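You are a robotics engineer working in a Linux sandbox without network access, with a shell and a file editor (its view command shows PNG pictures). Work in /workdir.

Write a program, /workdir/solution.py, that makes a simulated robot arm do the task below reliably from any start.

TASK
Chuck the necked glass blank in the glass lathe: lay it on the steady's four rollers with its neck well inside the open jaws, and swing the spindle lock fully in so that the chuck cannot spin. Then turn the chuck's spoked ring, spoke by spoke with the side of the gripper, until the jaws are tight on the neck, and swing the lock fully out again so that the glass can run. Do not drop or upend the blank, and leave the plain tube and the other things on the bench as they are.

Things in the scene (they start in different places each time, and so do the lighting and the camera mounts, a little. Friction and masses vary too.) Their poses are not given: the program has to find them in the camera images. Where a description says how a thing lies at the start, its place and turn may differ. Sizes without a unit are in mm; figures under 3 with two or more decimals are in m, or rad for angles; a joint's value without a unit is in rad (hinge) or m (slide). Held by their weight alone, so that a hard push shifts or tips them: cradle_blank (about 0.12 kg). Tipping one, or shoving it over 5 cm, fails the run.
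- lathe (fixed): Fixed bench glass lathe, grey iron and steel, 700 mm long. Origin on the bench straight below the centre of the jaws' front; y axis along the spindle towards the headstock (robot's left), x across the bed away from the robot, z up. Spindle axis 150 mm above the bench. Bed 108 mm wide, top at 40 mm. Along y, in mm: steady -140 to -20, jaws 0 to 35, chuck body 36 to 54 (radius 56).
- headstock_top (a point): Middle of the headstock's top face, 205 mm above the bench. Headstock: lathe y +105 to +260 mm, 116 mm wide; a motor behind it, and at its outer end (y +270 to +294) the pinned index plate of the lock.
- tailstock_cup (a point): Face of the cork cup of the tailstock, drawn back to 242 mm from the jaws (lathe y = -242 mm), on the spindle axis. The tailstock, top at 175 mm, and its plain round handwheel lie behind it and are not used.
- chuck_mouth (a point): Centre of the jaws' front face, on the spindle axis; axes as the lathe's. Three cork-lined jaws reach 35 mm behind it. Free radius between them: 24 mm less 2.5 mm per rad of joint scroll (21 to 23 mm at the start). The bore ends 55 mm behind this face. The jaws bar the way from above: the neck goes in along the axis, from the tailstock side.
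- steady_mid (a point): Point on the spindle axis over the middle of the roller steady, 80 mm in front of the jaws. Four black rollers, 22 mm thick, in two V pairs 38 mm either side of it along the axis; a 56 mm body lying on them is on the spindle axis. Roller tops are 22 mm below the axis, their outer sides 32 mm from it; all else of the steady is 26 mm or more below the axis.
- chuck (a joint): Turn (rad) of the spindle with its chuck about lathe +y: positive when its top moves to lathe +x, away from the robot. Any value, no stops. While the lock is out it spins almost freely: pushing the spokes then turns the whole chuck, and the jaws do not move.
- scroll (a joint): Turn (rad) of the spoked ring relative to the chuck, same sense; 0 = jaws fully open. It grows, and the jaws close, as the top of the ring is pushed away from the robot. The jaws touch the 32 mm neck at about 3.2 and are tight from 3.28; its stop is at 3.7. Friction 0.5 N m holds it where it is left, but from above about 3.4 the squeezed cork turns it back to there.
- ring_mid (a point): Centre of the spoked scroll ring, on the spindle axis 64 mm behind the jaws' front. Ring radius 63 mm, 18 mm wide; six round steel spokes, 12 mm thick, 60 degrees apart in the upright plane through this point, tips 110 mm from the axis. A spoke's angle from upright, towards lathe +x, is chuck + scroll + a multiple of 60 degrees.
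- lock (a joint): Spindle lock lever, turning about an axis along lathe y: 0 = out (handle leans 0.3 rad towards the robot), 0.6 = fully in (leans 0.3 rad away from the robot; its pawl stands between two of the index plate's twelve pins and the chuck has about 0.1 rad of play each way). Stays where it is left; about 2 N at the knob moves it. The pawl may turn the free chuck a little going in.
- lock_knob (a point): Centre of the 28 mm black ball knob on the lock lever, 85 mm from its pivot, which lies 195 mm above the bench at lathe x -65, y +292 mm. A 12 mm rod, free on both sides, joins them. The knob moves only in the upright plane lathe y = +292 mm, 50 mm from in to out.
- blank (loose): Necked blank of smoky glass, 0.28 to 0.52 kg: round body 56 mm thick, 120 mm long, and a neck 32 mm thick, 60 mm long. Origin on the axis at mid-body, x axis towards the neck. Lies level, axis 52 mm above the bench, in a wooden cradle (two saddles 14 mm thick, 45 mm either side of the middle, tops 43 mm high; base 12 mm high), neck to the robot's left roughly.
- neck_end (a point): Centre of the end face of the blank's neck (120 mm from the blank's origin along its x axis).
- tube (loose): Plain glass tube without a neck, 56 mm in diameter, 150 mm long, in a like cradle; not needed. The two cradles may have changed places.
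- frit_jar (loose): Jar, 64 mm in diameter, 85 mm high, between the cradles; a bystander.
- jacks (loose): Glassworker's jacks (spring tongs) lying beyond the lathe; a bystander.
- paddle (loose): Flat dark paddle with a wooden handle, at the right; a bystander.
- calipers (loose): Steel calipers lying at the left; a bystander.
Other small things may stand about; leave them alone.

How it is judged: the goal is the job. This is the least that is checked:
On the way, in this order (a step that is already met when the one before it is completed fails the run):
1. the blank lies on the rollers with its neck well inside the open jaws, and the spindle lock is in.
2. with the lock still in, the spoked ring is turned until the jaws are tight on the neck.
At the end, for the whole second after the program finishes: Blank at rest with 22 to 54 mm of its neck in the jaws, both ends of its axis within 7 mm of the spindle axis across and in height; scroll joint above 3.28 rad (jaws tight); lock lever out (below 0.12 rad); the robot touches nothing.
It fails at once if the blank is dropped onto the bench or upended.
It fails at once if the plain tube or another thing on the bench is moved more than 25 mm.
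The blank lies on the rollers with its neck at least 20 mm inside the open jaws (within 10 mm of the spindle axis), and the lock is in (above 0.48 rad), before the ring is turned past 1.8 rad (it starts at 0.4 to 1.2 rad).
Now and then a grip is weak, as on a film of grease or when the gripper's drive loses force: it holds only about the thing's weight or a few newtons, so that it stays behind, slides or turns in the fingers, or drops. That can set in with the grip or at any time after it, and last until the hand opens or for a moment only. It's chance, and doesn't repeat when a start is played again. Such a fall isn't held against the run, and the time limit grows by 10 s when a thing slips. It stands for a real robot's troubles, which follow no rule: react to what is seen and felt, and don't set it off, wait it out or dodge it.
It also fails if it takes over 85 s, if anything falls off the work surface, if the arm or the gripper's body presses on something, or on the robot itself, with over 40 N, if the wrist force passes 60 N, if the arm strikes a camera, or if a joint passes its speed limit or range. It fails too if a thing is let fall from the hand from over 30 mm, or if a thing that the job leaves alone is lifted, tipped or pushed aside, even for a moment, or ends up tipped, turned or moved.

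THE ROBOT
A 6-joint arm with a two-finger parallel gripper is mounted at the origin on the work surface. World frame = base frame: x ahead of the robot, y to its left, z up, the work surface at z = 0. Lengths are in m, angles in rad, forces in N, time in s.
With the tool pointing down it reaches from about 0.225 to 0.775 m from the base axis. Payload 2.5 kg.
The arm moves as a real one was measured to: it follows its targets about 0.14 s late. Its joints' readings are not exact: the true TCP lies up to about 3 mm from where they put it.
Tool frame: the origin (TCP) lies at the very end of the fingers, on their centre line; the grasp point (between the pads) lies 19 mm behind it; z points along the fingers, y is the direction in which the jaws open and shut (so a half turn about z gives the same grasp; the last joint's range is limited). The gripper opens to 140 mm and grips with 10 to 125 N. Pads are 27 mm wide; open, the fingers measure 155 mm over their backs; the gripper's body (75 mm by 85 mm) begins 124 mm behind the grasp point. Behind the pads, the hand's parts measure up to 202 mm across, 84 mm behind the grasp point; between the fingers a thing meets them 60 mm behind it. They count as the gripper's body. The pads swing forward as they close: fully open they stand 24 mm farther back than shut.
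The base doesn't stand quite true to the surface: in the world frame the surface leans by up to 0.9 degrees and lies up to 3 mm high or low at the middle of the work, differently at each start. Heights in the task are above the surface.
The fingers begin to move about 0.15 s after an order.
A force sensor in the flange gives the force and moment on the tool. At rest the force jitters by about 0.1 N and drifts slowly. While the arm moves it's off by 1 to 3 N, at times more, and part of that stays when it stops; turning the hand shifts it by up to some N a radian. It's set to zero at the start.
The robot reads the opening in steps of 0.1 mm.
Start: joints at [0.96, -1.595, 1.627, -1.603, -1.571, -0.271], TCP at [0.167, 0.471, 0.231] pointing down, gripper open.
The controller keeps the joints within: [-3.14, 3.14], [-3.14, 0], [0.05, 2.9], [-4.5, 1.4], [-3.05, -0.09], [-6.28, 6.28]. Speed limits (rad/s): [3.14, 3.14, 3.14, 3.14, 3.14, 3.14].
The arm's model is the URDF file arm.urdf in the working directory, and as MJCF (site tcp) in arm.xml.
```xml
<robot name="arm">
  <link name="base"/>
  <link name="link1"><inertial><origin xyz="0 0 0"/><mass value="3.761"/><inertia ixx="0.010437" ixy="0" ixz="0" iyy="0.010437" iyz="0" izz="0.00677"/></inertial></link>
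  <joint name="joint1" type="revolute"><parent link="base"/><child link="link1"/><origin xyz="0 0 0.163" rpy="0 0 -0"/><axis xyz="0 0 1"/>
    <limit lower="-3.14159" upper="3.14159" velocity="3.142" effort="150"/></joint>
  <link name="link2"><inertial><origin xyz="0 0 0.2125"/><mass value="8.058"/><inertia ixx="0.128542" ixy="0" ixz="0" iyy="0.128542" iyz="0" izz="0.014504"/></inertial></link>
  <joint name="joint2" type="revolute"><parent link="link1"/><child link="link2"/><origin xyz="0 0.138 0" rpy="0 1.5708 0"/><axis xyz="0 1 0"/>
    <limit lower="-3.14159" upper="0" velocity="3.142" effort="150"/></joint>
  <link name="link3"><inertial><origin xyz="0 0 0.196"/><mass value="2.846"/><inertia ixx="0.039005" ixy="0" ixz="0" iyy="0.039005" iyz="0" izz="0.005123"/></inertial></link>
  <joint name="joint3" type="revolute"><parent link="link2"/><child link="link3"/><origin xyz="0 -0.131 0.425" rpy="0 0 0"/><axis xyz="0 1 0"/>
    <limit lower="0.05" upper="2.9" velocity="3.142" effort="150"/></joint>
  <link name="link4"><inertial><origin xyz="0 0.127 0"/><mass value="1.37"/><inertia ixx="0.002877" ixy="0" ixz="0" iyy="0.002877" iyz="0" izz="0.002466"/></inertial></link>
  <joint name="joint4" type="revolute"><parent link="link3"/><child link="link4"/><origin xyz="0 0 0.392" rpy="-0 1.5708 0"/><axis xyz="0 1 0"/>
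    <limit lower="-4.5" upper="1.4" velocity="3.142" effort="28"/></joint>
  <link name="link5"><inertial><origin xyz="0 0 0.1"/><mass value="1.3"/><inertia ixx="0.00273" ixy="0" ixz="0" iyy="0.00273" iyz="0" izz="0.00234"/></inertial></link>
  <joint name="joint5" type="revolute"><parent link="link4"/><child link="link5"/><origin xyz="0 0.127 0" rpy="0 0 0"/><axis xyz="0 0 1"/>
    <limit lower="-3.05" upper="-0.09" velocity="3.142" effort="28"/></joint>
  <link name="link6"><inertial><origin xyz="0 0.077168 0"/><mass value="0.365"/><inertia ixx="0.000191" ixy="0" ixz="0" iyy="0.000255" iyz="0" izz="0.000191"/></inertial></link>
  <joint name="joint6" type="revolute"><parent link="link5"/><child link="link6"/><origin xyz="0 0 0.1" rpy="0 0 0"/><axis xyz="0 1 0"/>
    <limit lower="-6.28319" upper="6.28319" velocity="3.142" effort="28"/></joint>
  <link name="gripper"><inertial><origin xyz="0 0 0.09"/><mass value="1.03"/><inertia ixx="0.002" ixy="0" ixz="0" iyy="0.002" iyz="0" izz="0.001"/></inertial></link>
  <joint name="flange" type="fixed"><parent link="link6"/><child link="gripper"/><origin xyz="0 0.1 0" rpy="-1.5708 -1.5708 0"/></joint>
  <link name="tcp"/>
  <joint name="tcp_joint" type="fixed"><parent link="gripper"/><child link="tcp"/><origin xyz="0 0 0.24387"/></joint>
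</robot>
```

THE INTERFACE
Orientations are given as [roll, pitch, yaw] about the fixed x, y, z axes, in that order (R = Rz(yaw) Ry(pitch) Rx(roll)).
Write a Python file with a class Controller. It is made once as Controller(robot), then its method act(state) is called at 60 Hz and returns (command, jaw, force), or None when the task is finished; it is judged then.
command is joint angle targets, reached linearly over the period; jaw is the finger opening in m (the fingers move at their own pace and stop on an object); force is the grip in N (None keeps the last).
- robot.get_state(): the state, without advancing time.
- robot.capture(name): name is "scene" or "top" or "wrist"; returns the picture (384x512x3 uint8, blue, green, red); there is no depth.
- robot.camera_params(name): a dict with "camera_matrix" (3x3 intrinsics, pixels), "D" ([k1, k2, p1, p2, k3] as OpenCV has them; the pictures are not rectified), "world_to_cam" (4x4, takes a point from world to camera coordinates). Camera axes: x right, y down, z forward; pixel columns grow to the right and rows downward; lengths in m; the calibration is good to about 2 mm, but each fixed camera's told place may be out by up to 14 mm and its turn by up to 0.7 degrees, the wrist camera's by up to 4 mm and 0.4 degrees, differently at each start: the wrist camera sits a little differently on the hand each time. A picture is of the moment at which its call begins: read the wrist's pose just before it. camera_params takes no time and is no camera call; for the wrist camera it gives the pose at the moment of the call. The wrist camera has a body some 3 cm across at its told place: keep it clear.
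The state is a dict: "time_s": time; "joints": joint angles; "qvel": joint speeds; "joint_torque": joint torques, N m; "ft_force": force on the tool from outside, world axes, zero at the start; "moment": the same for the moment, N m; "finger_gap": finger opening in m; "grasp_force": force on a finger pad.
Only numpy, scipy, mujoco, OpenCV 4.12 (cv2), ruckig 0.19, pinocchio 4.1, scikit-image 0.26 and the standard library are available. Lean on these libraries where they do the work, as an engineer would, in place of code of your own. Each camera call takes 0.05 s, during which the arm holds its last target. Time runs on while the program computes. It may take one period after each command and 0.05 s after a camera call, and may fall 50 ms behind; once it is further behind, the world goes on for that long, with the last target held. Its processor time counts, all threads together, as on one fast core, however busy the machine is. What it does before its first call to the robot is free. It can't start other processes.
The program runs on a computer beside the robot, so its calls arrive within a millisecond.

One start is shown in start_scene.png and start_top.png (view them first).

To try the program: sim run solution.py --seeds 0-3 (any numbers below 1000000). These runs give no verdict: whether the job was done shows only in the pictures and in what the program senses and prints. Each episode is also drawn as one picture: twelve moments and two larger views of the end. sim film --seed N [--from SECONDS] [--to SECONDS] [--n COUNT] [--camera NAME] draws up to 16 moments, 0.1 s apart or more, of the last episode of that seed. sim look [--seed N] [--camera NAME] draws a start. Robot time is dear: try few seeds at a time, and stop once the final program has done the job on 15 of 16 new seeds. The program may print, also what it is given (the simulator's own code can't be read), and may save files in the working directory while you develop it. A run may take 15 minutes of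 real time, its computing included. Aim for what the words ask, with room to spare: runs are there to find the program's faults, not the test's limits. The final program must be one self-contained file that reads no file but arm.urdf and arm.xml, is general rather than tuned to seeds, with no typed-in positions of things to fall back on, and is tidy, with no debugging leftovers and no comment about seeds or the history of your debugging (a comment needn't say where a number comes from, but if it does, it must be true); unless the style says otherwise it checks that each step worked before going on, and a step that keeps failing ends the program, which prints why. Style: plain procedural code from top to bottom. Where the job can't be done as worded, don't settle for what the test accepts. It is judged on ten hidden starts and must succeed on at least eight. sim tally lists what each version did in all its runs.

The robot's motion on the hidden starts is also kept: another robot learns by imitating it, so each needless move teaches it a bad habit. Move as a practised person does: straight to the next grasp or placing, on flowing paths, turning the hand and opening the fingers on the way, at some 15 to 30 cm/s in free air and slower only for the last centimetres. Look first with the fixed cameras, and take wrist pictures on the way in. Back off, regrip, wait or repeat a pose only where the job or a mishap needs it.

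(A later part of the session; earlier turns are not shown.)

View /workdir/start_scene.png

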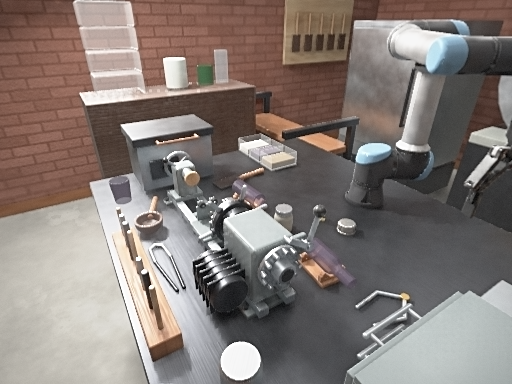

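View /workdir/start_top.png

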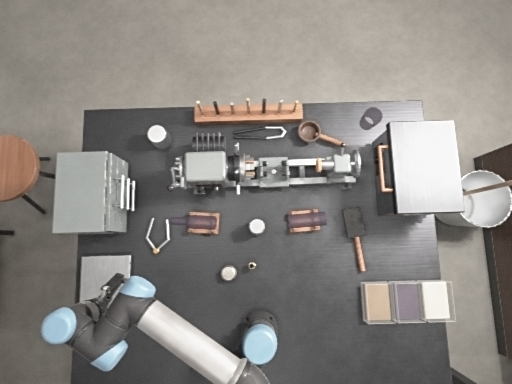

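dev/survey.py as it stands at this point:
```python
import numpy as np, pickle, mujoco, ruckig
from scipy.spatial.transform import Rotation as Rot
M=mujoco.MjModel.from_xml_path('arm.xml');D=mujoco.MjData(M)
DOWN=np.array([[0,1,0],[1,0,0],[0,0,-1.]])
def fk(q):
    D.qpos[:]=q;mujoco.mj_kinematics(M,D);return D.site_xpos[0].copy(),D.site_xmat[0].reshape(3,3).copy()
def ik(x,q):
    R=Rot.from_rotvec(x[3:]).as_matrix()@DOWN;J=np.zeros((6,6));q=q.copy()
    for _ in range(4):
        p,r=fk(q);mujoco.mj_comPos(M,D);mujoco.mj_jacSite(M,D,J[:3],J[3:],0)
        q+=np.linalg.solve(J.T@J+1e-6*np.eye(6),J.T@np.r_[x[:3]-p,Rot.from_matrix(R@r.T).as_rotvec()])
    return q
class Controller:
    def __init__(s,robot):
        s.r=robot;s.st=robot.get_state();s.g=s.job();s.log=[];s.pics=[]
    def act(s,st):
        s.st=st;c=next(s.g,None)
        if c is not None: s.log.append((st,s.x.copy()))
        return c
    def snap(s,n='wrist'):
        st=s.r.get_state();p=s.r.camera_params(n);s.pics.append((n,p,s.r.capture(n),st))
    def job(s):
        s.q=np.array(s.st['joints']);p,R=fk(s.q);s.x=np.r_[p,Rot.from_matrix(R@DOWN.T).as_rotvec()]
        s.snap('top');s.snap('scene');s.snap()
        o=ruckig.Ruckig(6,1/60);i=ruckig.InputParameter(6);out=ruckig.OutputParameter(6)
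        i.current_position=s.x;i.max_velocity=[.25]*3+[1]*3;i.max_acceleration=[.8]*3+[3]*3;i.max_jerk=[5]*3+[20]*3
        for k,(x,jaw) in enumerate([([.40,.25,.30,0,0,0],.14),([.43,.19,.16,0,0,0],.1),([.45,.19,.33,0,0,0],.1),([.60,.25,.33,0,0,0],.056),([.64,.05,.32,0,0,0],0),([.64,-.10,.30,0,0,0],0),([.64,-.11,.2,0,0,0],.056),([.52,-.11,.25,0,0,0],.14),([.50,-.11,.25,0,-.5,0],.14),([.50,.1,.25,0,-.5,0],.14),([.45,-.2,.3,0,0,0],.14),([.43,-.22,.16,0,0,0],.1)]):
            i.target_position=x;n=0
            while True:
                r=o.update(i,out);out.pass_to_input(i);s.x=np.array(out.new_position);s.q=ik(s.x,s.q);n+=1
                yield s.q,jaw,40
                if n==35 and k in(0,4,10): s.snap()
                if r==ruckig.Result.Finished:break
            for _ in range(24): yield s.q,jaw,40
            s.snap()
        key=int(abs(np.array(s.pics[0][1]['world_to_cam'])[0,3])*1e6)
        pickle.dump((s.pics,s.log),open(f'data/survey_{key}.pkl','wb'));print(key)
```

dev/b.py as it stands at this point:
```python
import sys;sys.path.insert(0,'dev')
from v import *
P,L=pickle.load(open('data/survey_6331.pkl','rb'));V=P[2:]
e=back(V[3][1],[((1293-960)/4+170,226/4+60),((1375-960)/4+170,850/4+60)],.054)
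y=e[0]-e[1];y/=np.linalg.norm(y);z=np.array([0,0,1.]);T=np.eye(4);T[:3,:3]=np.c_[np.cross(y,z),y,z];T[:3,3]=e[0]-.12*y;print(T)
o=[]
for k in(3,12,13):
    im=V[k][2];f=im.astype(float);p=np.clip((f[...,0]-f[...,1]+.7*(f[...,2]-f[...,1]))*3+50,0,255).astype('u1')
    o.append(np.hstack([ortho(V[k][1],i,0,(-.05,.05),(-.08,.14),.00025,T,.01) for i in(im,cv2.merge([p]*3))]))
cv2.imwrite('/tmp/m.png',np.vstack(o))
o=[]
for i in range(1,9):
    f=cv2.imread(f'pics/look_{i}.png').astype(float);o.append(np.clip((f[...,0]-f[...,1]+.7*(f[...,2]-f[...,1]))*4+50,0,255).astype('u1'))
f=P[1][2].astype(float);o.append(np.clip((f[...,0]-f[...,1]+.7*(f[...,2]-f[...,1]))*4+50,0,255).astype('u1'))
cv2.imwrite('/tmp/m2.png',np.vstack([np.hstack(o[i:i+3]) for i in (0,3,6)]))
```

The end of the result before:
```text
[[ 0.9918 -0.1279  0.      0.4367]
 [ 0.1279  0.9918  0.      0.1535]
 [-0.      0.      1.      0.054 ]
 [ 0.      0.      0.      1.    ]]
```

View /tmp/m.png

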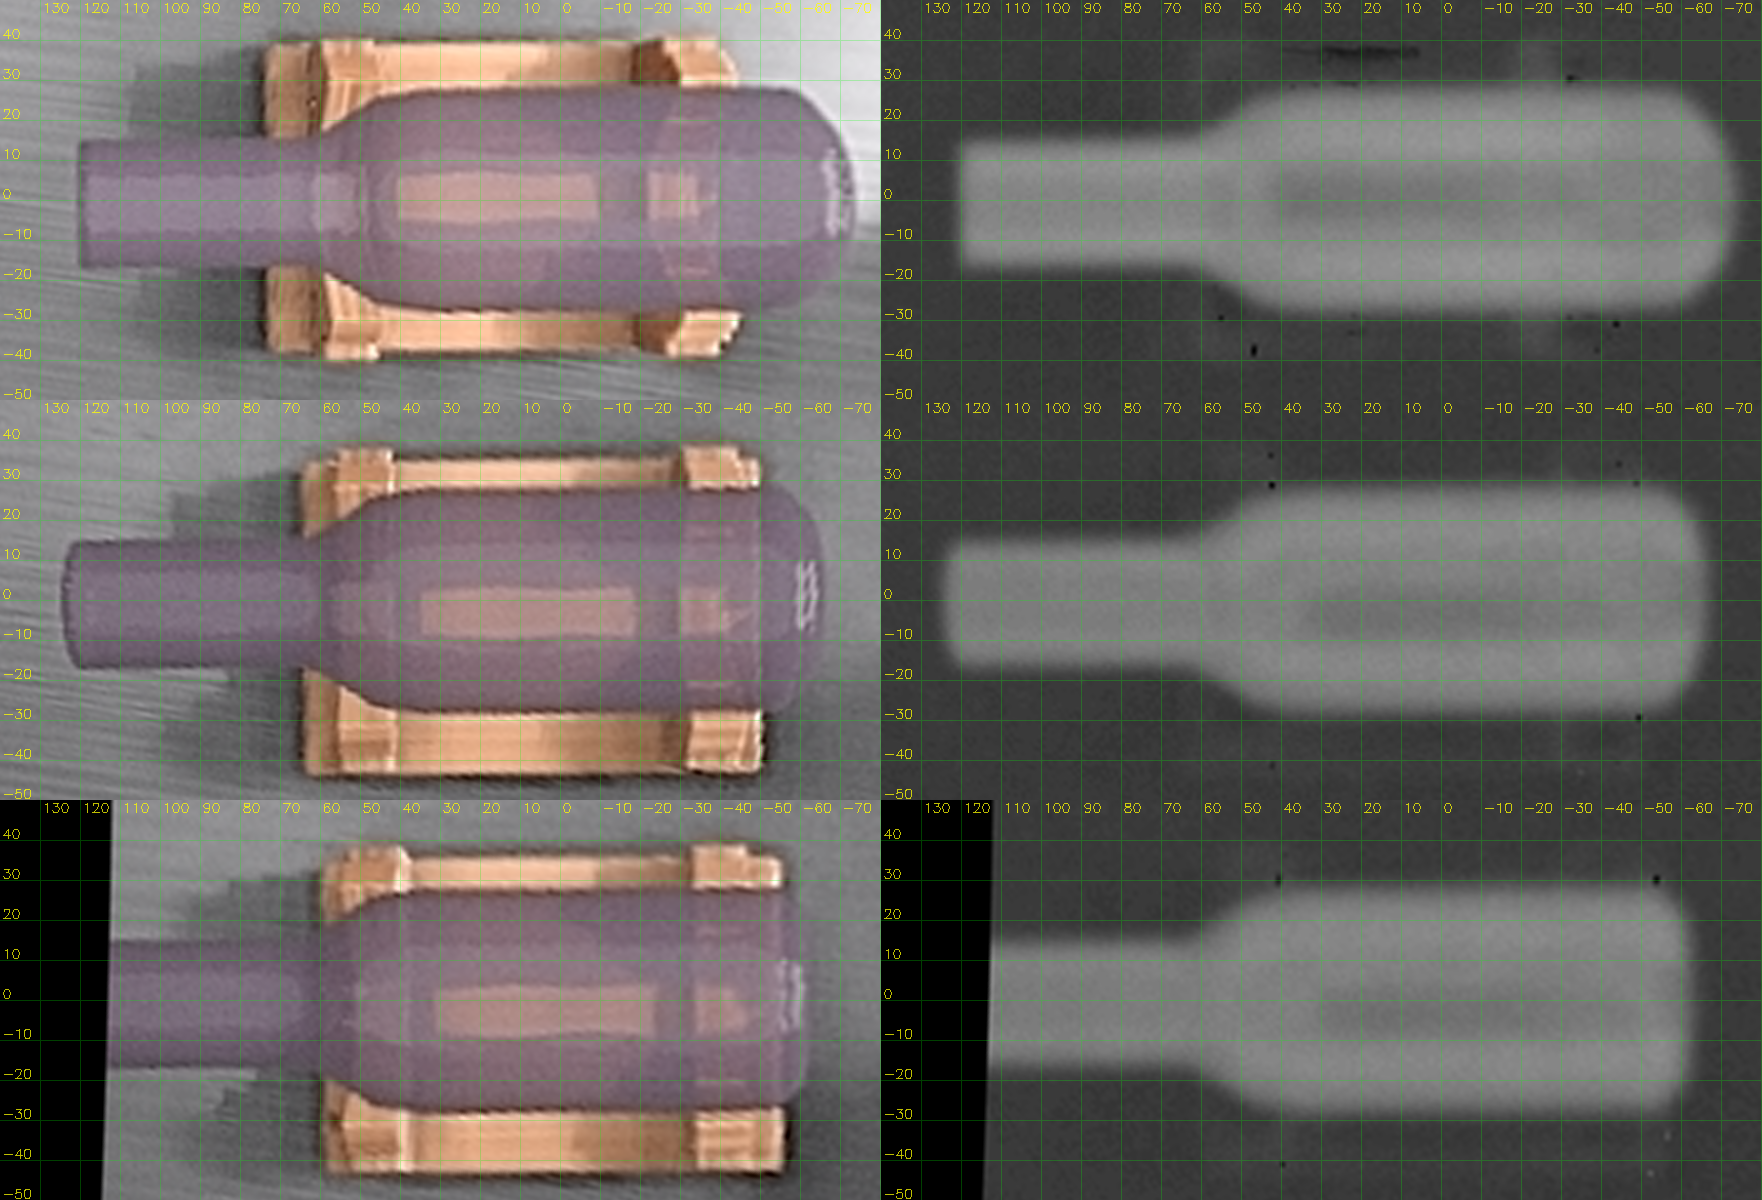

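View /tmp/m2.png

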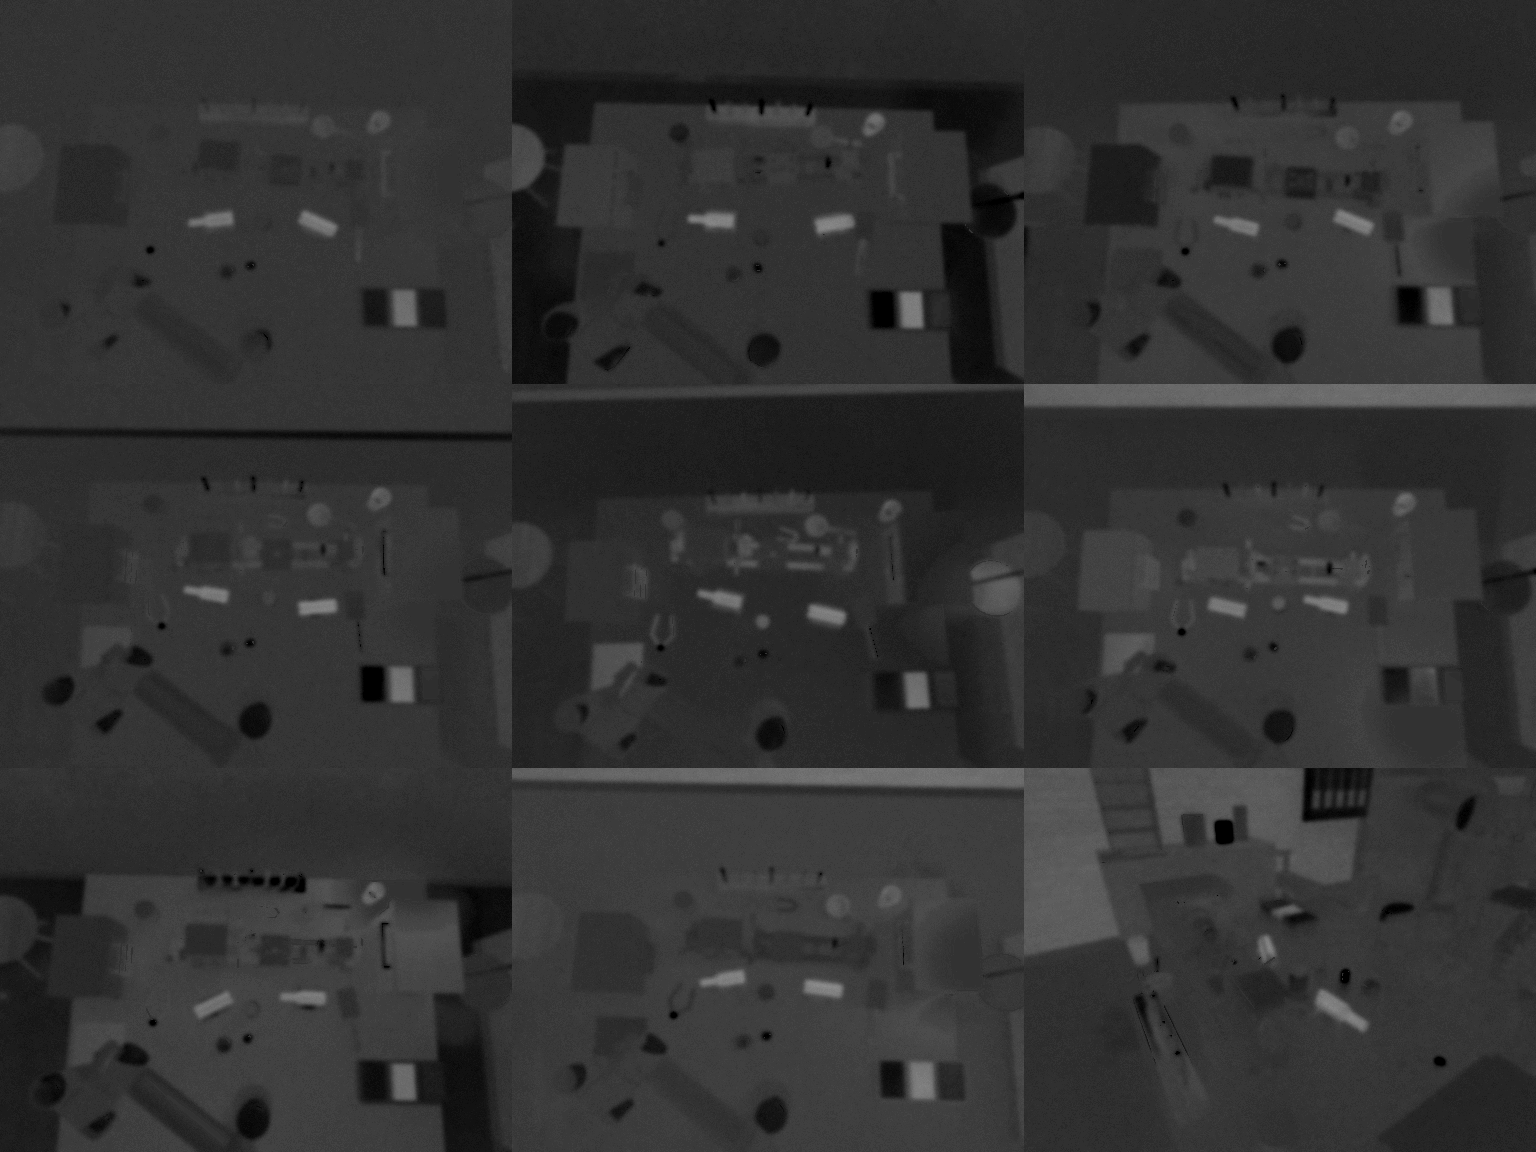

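```bash
cd /workdir; cat > dev/head.py <<'E'
"""Chuck the necked blank in the glass lathe.

The lathe, the blank and the hand share one convention for their frames: y runs along the spindle
(towards the headstock, the neck and the wrist camera), x across, z up. Poses are 4x4 matrices.
The job is the generator `job` at the end of the file; it yields one command per control period.
"""
import os
from types import SimpleNamespace

import cv2
import mujoco
import numpy as np
import ruckig
from scipy.spatial.transform import Rotation

cv2.setNumThreads(1)

# ---------------------------------------------------------------- dimensions (m, rad)

AXIS_Z = 0.150              # spindle above the bench
BODY_R, NECK_R = 0.028, 0.016
NECK_END = 0.120            # from the blank's origin
BALANCE = 0.012             # the blank's centre of mass, from its origin towards the neck
CRADLE_Z = 0.052            # the blank's axis above the bench, in its cradle
STEADY_Y = -0.080
RING_Y = 0.064
SPOKE_R, SPOKE_TIP = 0.006, 0.110
PITCH = np.pi / 3           # from spoke to spoke
LOCK_PIVOT = np.array([-0.065, 0.292, 0.195])
LOCK_ARM, LOCK_TRAVEL, KNOB_R = 0.085, 0.6, 0.014

E
cat > dev/vision.py <<'E'
# ---------------------------------------------------------------- poses


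def pose(xyz=(0, 0, 0), turn=(0, 0, 0)):
    T = np.eye(4)
    T[:3, :3] = cv2.Rodrigues(np.array(turn, float))[0]
    T[:3, 3] = xyz
    return T


def place(T, points):
    return np.asarray(points) @ T[:3, :3].T + T[:3, 3]


def inverse(T):
    return np.linalg.inv(T)


def as_vector(T):
    return np.r_[T[:3, 3], Rotation.from_matrix(T[:3, :3]).as_rotvec()]


def heading(T):
    return np.arctan2(-T[0, 1], T[1, 1])


def unit(v):
    return v / np.linalg.norm(v, axis=-1, keepdims=True)


# ---------------------------------------------------------------- pictures


def make_view(picture, params, gap=None):
    """A picture with its camera. `gap` is the finger opening, for wrist pictures only."""
    colour = picture.astype(np.float32)
    # This mix of blue, green and red is near zero on grey things and on wood, and high on the glass.
    glass = cv2.GaussianBlur(colour @ np.float32([1.0, -1.7, 0.7]), (0, 0), 0.8)
    grey = cv2.GaussianBlur(colour @ np.float32([0.2, 0.5, 0.3]), (0, 0), 0.7)
    return SimpleNamespace(K=np.array(params["camera_matrix"]), D=np.array(params["D"], float), gap=gap,
                           to_cam=np.array(params["world_to_cam"]), grey=grey, glass=glass)


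def project(view, T, points):
    """Pixels of points given in frame T. The cameras' distortion is radial."""
    cam = place(view.to_cam @ T, points)
    xy = cam[..., :2] / np.maximum(cam[..., 2:], 0.02)
    r2 = np.minimum(xy[..., :1] ** 2 + xy[..., 1:] ** 2, 2.0)
    return xy * (1 + r2 * (view.D[0] + r2 * view.D[1])) * view.K.diagonal()[:2] + view.K[:2, 2]


def on_plane(view, pixels, height):
    """World points at a given height that lie behind the pixels."""
    xy = cv2.undistortPoints(np.array(pixels, float).reshape(-1, 1, 2), view.K, view.D).reshape(-1, 2)
    camera = inverse(view.to_cam)
    rays = np.c_[xy, np.ones(len(xy))] @ camera[:3, :3].T
    return camera[:3, 3] + rays * ((height - camera[2, 3]) / rays[:, 2:])


def eye_in(view, T):
    return inverse(view.to_cam @ T)[:3, 3]


def in_sight(view, pixels):
    """Which pixels are inside the picture and, for the wrist camera, not covered by the fingers."""
    u, v = pixels[..., 0], pixels[..., 1]
    rows, columns = view.grey.shape
    seen = (u > 4) & (u < columns - 5) & (v > 4) & (v < rows - 5)
    if view.gap is not None:
        beyond_pad = abs(u - view.K[0, 2]) - 700 * view.gap
        seen &= (v < 202 + 0.5 * np.maximum(beyond_pad - 15, 0)) | ((beyond_pad < -12) & (v < 335))
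    return seen


def sample(image, pixels):
    pixels = pixels.astype(np.float32)
    return cv2.remap(image, pixels, None, cv2.INTER_LINEAR, borderMode=cv2.BORDER_REPLICATE)


# ---------------------------------------------------------------- outlines
# An outline is an array of rows (point, direction); seen from the camera, the side to the left of
# the direction is the lighter one. A model gives a thing's outline for a camera position.


def line(a, b, count):
    a, b = np.array(a, float), np.array(b, float)
    return np.c_[a + np.outer((np.arange(count) + 0.5) / count, b - a), np.tile(unit(b - a), (count, 1))]


def reverse(outline):
    return outline * [1, 1, 1, -1, -1, -1]


def rod_sides(eye, a, b, radius, count):
    """The two sides of a light round rod from a to b."""
    a, b = np.array(a, float), np.array(b, float)
    along = unit(b - a)
    across = eye - a - along * ((eye - a) @ along)
    lean = min(radius / np.linalg.norm(across), 0.99)
    up = unit(across) * radius * lean
    right = np.cross(along, unit(across)) * radius * np.sqrt(1 - lean ** 2)
    return np.vstack([line(a + up + right, b + up + right, count), line(b + up - right, a + up - right, count)])


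def rod_end(eye, centre, radius, outward, count):
    """The part of the rim of a light rod's end that bounds it. The rod lies along y; outward is +-1."""
    offset = eye - centre
    facing = 1 if offset[1] * outward < 0 else -1
    angle = np.arctan2(facing * offset[0], facing * offset[2]) + np.linspace(-0.9, 0.9, count)
    sin, cos, zero = np.sin(angle), np.cos(angle), np.zeros(count)
    return np.c_[centre + radius * np.c_[sin, zero, cos], -outward * facing * np.c_[cos, zero, -sin]]


def circle(centre, radius, first, second, count):
    angle = np.linspace(0, 2 * np.pi, count, endpoint=False)[:, None]
    sin, cos = np.sin(angle), np.cos(angle)
    return np.c_[centre + radius * (cos * first + sin * second), cos * second - sin * first]


def blank_model(eye):
    tail, neck_end = np.array([0, -0.059, 0]), np.array([0, NECK_END, 0])
    return np.vstack([rod_sides(eye, (0, -0.046, 0), (0, 0.036, 0), BODY_R, 20),
                      rod_sides(eye, (0, 0.068, 0), (0, 0.116, 0), NECK_R, 16),
                      rod_end(eye, tail, 0.020, -1, 6), rod_end(eye, neck_end, NECK_R, 1, 10)])


def bed_outline():
    """Top edges of the bed's two rails, the steady's base plate and its bolt."""
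    parts = [circle(np.array([0, STEADY_Y, 0.058]), 0.010, np.eye(3)[0], np.eye(3)[1], 12)]
    for near, far in ((-0.054, -0.026), (0.026, 0.054)):
        for start, end, count in ((-0.285, -0.160, 14), (-0.005, 0.095, 8)):
            parts += [line((far, start, 0.04), (far, end, 0.04), count),
                      line((near, end, 0.04), (near, start, 0.04), count)]
    x, z = 0.062, 0.047
    parts += [line((x, -0.137, z), (x, -0.023, z), 12), line((-x, -0.023, z), (-x, -0.137, z), 12)]
    return np.vstack(parts)


BED = bed_outline()
HEADSTOCK = np.vstack([line((0.057, 0.115, 0.2), (0.057, 0.25, 0.2), 10), line((0.048, 0.259, 0.2), (-0.048, 0.259, 0.2), 8),
                       line((-0.057, 0.25, 0.2), (-0.057, 0.115, 0.2), 10), line((-0.048, 0.106, 0.2), (0.048, 0.106, 0.2), 8)])


def steady_model(eye):
    """The bed with the four black rollers."""
    parts = [BED]
    for x in (-0.021, 0.021):
        for y in (STEADY_Y - 0.038, STEADY_Y + 0.038):
            a, b = np.array([x, y - 0.008, AXIS_Z - 0.033]), np.array([x, y + 0.008, AXIS_Z - 0.033])
            parts += [reverse(rod_sides(eye, a, b, 0.011, 5)), reverse(rod_end(eye, a, 0.011, -1, 6)),
                      reverse(rod_end(eye, b, 0.011, 1, 6))]
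    return np.vstack(parts)


def lathe_model(eye):
    return np.vstack([steady_model(eye), HEADSTOCK, HEADSTOCK])


# ---------------------------------------------------------------- fitting outlines to pictures


def in_picture(view, T, outline):
    """Pixels of an outline, and the unit normals there that point to the lighter side."""
    pixels = project(view, T, outline[..., :3])
    along = unit(project(view, T, outline[..., :3] + 1e-4 * outline[..., 3:]) - pixels + 1e-12)
    return pixels, along[..., ::-1] * [1, -1]


def contrast(view, channel, T, outlines, width):
    """Per outline: how well (-1 to 1) the picture shows it, judged `width` pixels to either side."""
    pixels, normals = in_picture(view, T, outlines)
    image = getattr(view, channel)
    step = sample(image, pixels + width * normals) - sample(image, pixels - width * normals)
    seen = in_sight(view, pixels)
    full = 12 if channel == "glass" else 40
    return (np.clip(step / full, -1, 1) * seen).sum(-1) / np.maximum(seen.sum(-1), 0.4 * seen.shape[-1])


def search(view, channel, T, outline, reach, step, turns=(0,), pivot=(0, 0, 0), width=1.5):
    """The best pose on a level grid around T, and its score."""
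    shifts = np.arange(-reach, reach + step / 2, step)
    grid = np.array([(x, y, 0, 0, 0, 0) for x in shifts for y in shifts])
    best = (T, -1)
    for turn in turns:
        turned = T @ pose(pivot, (0, 0, turn)) @ pose(-np.array(pivot))
        scores = contrast(view, channel, turned, outline + grid[:, None], width)
        if scores.max() > best[1]:
            best = (turned @ pose(grid[scores.argmax(), :3]), scores.max())
    return best


def find_edges(view, channel, T, outline, reach):
    """Match outline points with the strongest edge within `reach` pixels along their normals."""
    pixels, normals = in_picture(view, T, outline)
    offsets = np.arange(-reach - 1, reach + 1.01, 0.5)
    profile = sample(getattr(view, channel), pixels[:, None] + offsets[:, None] * normals[:, None])
    slope = profile[:, 2:] - profile[:, :-2]
    peak = (slope * (1 - 0.5 * (offsets[1:-1] / (reach + 1)) ** 2))[:, 1:-1].argmax(1) + 1
    before, top, after = (slope[np.arange(len(peak)), peak + k] for k in (-1, 0, 1))
    shift = offsets[1:-1][peak] + 0.25 * (after - before) / np.maximum(2 * top - before - after, 1e-3)
    seen = in_sight(view, pixels)
    good = seen & (top >= np.maximum(before, after)) & (top > (2 if channel == "glass" else 7))
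    return outline[good, :3], (pixels + shift[:, None] * normals)[good], normals[good], seen.sum()


def fit(views, channel, model, T, spread, reaches=(5, 3, 2, 2)):
    """Refine pose T, believed within `spread` (three shifts, three turns in its own frame).

    Returns the pose and the share of the outline in sight that lies on edges in the pictures.
    """
    change = np.zeros(6)
    belief = np.diag(1 / np.square(spread))
    outlines = [model(eye_in(view, T)) for view in views]
    for reach in reaches:
        now = T @ pose(change[:3], change[3:])
        matches = [find_edges(view, channel, now, outline, reach) for view, outline in zip(views, outlines)]

        def misses(c):
            moved = T @ pose(c[:3], c[3:])
            return np.concatenate([((project(view, moved, points) - pixels) * normals).sum(1)
                                   for view, (points, pixels, normals, _) in zip(views, matches)])

        miss = misses(change)
        J = np.column_stack([(misses(change + 1e-5 * axis) - miss) / 1e-5 for axis in np.eye(6)])
        for _ in range(3):
            weighted = J.T * (1 / (1 + (miss / (0.3 * reach)) ** 2))
            step = np.linalg.solve(weighted @ J + belief, -weighted @ miss - belief @ change)
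            change, miss = change + step, miss + J @ step
        outlines = [model(eye_in(view, T @ pose(change[:3], change[3:]))) for view in views] if reach > 3 else outlines
    return T @ pose(change[:3], change[3:]), (abs(miss) < 1).sum() / max(sum(m[3] for m in matches), 30)


# ---------------------------------------------------------------- finding things


def find_lathe(top):
    """The lathe from above: its headstock anywhere within the arm's reach, then the whole of it."""
    middle = (0, 0.1825, 0)
    rough, _ = search(top, "grey", pose((0.5, 0, 0)), HEADSTOCK, 0.3, 0.006, width=2.5)
    outline = lathe_model(eye_in(top, rough))[::3]
    lathe, _ = search(top, "grey", rough, outline, 0.012, 0.004, np.arange(-0.3, 0.3, 0.015), middle)
    return fit([top], "grey", lathe_model, lathe, (0.01, 0.01, 1e-4, 1e-4, 1e-4, 0.03), (2, 2))


def find_blank(view, height):
    """The glass-coloured patch within reach that best shows the blank's outline, and its score."""
    background = cv2.medianBlur(np.clip(view.glass + 60, 0, 255).astype(np.uint8), 41) - 60.0
    count, labels, stats, _ = cv2.connectedComponentsWithStats((view.glass - background > 10).astype(np.uint8))
    best = (None, 0)
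    for label in 1 + np.flatnonzero(stats[1:, cv2.CC_STAT_AREA] > 120):
        points = on_plane(view, np.argwhere(labels == label)[::4, ::-1], height)
        centre = points.mean(0)
        if not 0.2 < np.hypot(*centre[:2]) < 0.8:
            continue
        x, y, _ = np.linalg.svd(points - centre, full_matrices=False)[2][0]
        for yaw in np.arctan2(-x, y) + np.array([0, np.pi]):
            blank = pose(centre, (0, 0, yaw)) @ pose((0, -0.02, 0))
            outline = blank_model(eye_in(view, blank))[::2]
            blank, score = search(view, "glass", blank, outline, 0.012, 0.004, (-0.08, 0, 0.08), width=2)
            if score > best[1]:
                best = (blank, score)
    return best


E
cat > dev/t1.py <<'E'
import time,pickle
exec(open('dev/head.py').read()+open('dev/vision.py').read())
np.set_printoptions(precision=4,suppress=True,linewidth=160)
def draw(im,view,T,model,s=2):
    o=cv2.resize(im,None,fx=s,fy=s,interpolation=cv2.INTER_CUBIC) if im.shape[0]==384 else im
    px,n=in_picture(view,T,model(eye_in(view,T)));ok=in_sight(view,px)
    for p,nn in zip(px[ok],n[ok]):
        q=(p+.5)*s-.5;cv2.line(o,tuple(np.round(q).astype(int)),tuple(np.round(q+nn*3).astype(int)),(0,255,0),1);cv2.circle(o,tuple(np.round(q).astype(int)),1,(0,0,255),-1)
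    return o
if __name__=='__main__':
  out=[]
  for key in(6331,1157):
    P,L=pickle.load(open(f'data/survey_{key}.pkl','rb'))
    V=[make_view(p[2],p[1],p[3]['finger_gap'] if p[0]=='wrist' else None) for p in P]
    t=time.time();la,q=find_lathe(V[0]);print('lathe',as_vector(la),q,time.time()-t)
    t=time.time();b,q=find_blank(V[0],.052);print('blank',as_vector(b),q,time.time()-t)
    out.append(draw(draw(P[0][2],V[0],la,lathe_model),V[0],b,blank_model));W=V[2:]
    for k in(2,3,4,12):
        t=time.time();v=W[k];c,s=search(v,'glass',b,blank_model(eye_in(v,b))[::2],.035,.0035,width=4)
        c,q=fit([v],'glass',blank_model,c,(.01,.01,.01,.05,1e-4,.1));print(k,as_vector(c),s,q,time.time()-t)
    c,q=fit([W[2],W[3],W[4]],'glass',blank_model,c,(.01,.01,.01,.05,1e-4,.1));print(as_vector(c),q)
    out.append(draw(P[5][2],W[3],c,blank_model))
    for k in(8,9,10,11,14,15):
        t=time.time();v=W[k];c,s=search(v,'grey',la,steady_model(eye_in(v,la))[::2],.03,.003,width=2.5)
        c,q=fit([v],'grey',steady_model,c,(.01,.01,.005,.01,.01,.03));print(k,as_vector(c@pose((0,-.04,.15))),s,q,time.time()-t)
        if k==10: out.append(draw(P[k+2][2],v,c,steady_model))
    c,q=fit([W[k] for k in(8,9,10,11,14,15)],'grey',steady_model,c,(.01,.01,.005,.01,.01,.03));print(as_vector(c@pose((0,-.04,.15))),q)
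    np.save(f'/tmp/lathe_{key}.npy',c)
  cv2.imwrite('/tmp/m.png',np.vstack([np.hstack([out[0],out[1]]),np.hstack([out[2],out[5]])]))
  for i in range(1,9):
    v=make_view(cv2.imread(f'pics/look_{i}.png'),P[0][1]);la,q=find_lathe(v);b,s=find_blank(v,.052);print(i,as_vector(la),q,as_vector(inverse(la)@b),s)
E
python3 dev/t1.py
```

View /tmp/m.png

```text
lathe [ 0.6559 -0.0394 -0.      0.      0.     -0.0904] 0.823943661971831 0.3513617515563965
blank [0.4406 0.1562 0.052  0.     0.     0.1374] 0.7754922346635298 0.035057783126831055
2 [ 0.4376  0.1501  0.0499 -0.0386 -0.0027  0.1356] 1.0 0.7840909090909091 0.014764785766601562
3 [ 0.4369  0.1533  0.0482 -0.0298 -0.0021  0.1376] 1.0 0.75 0.013216733932495117
4 [ 0.4358  0.1538  0.0385 -0.0013 -0.0001  0.1394] 1.0 0.7272727272727273 0.013529300689697266
12 [ 0.4369  0.1559  0.048  -0.0308 -0.0021  0.1323] 1.0 0.7727272727272727 0.01412200927734375
[ 0.4371  0.1526  0.0511 -0.0641 -0.0042  0.1393] 0.6515151515151515
8 [ 0.6504 -0.0775  0.1551 -0.0074 -0.0019 -0.0768] 0.7706118992396763 0.6576576576576577 0.029382705688476562
9 [ 0.6504 -0.078   0.1553 -0.0022 -0.0039 -0.0793] 0.7814710169662664 0.6121212121212121 0.032235145568847656
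10 [ 0.6508 -0.078   0.1527 -0.0049 -0.0018 -0.0779] 0.7537299708316201 0.6118421052631579 0.034616947174072266
11 [ 0.6514 -0.0786  0.1521 -0.0032  0.0093 -0.0824] 0.8320968915831368 0.6745283018867925 0.029407262802124023
14 [ 0.6485 -0.0787  0.1551  0.0015  0.001  -0.0726] 0.7974231920744244 0.5654450261780105 0.03313255310058594
15 [ 0.6529 -0.0781  0.15    0.0031 -0.001  -0.0906] 0.9348357895673332 0.7435897435897436 0.031214475631713867
[ 0.6505 -0.0786  0.1528  0.0021  0.0008 -0.0811] 0.5574288724973656
lathe [ 0.6401  0.0283 -0.      0.      0.      0.0682] 0.7429577464788732 0.28005290031433105
blank [ 0.4312  0.1997  0.052   0.      0.     -0.0389] 0.9303238608620383 0.03281760215759277
2 [ 0.4411  0.1812  0.0459 -0.022   0.0004 -0.0407] 1.0 0.7386363636363636 0.013216972351074219
3 [ 0.4402  0.1826  0.0491 -0.0368  0.0007 -0.0439] 0.9988606192848899 0.7272727272727273 0.015560626983642578
4 [ 0.4401  0.1826  0.0436 -0.0089  0.0002 -0.0443] 1.0 0.7613636363636364 0.016533374786376953
12 [ 0.4409  0.1821  0.0485  0.0294 -0.0006 -0.0413] 1.0 0.7159090909090909 0.021738529205322266
[ 0.4404  0.1822  0.048  -0.0188  0.0004 -0.0423] 0.678030303030303
8 [ 0.6548 -0.0293  0.1539 -0.0034  0.0108  0.063 ] 0.852607175528285 0.6625766871165644 0.03362631797790527
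9 [ 0.6546 -0.0291  0.1525 -0.0036  0.0147  0.0746] 0.8206651475694444 0.6101694915254238 0.03445100784301758
10 [ 0.6533 -0.0293  0.1527 -0.005   0.0114  0.0695] 0.7619311555903009 0.6451612903225806 0.034008026123046875
11 [ 0.651  -0.0295  0.1521  0.0006  0.0087  0.0715] 0.7873212706367925 0.7028301886792453 0.030555009841918945
14 [ 0.6527 -0.0307  0.1534  0.0022  0.0178  0.0708] 0.7978785088721742 0.679144385026738 0.03367900848388672
15 [ 0.6543 -0.0301  0.1508  0.0026  0.0156  0.0638] 0.9038085125862284 0.7708333333333334 0.03164863586425781
[ 0.6552 -0.03    0.1489  0.0016  0.022   0.0699] 0.6640701071080818
1 [ 0.648  -0.0328 -0.      0.      0.     -0.0711] 0.721830985915493 [-0.2258  0.1702  0.052  -0.     -0.      0.2202] 0.7655947425148704
2 [ 0.6401  0.0283 -0.      0.      0.      0.0682] 0.7429577464788732 [-0.1968  0.1852  0.052  -0.     -0.     -0.1071] 0.9303238608620383
3 [ 0.5934  0.0033 -0.     -0.     -0.     -0.0498] 0.8415492957746479 [-0.193   0.1339  0.052   0.      0.     -0.1784] 0.8014973727139559
4 [ 0.6377  0.0015 -0.      0.     -0.      0.0281] 0.721830985915493 [-0.1619  0.1737  0.052  -0.      0.     -0.1823] 0.8944142081520774
5 [ 0.6396  0.0659 -0.      0.      0.     -0.0227] 0.5950704225352113 [-0.1926  0.0957  0.052  -0.     -0.     -0.1977] 0.8733406933871183
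6 [ 0.5736  0.0665 -0.      0.     -0.     -0.0027] 0.6971830985915493 [-0.1388 -0.2768  0.052  -0.      0.     -0.1837] 0.8697173378684304
7 [ 0.5939  0.0089 -0.      0.      0.     -0.0272] 0.7535211267605634 [-0.1902 -0.2307  0.052  -0.     -0.      0.0074] 0.7794424403797496
8 [ 0.612   0.0043 -0.      0.      0.     -0.0586] 0.7570422535211268 [-0.1488  0.1411  0.052  -0.     -0.      0.2364] 0.8418488069014116
```

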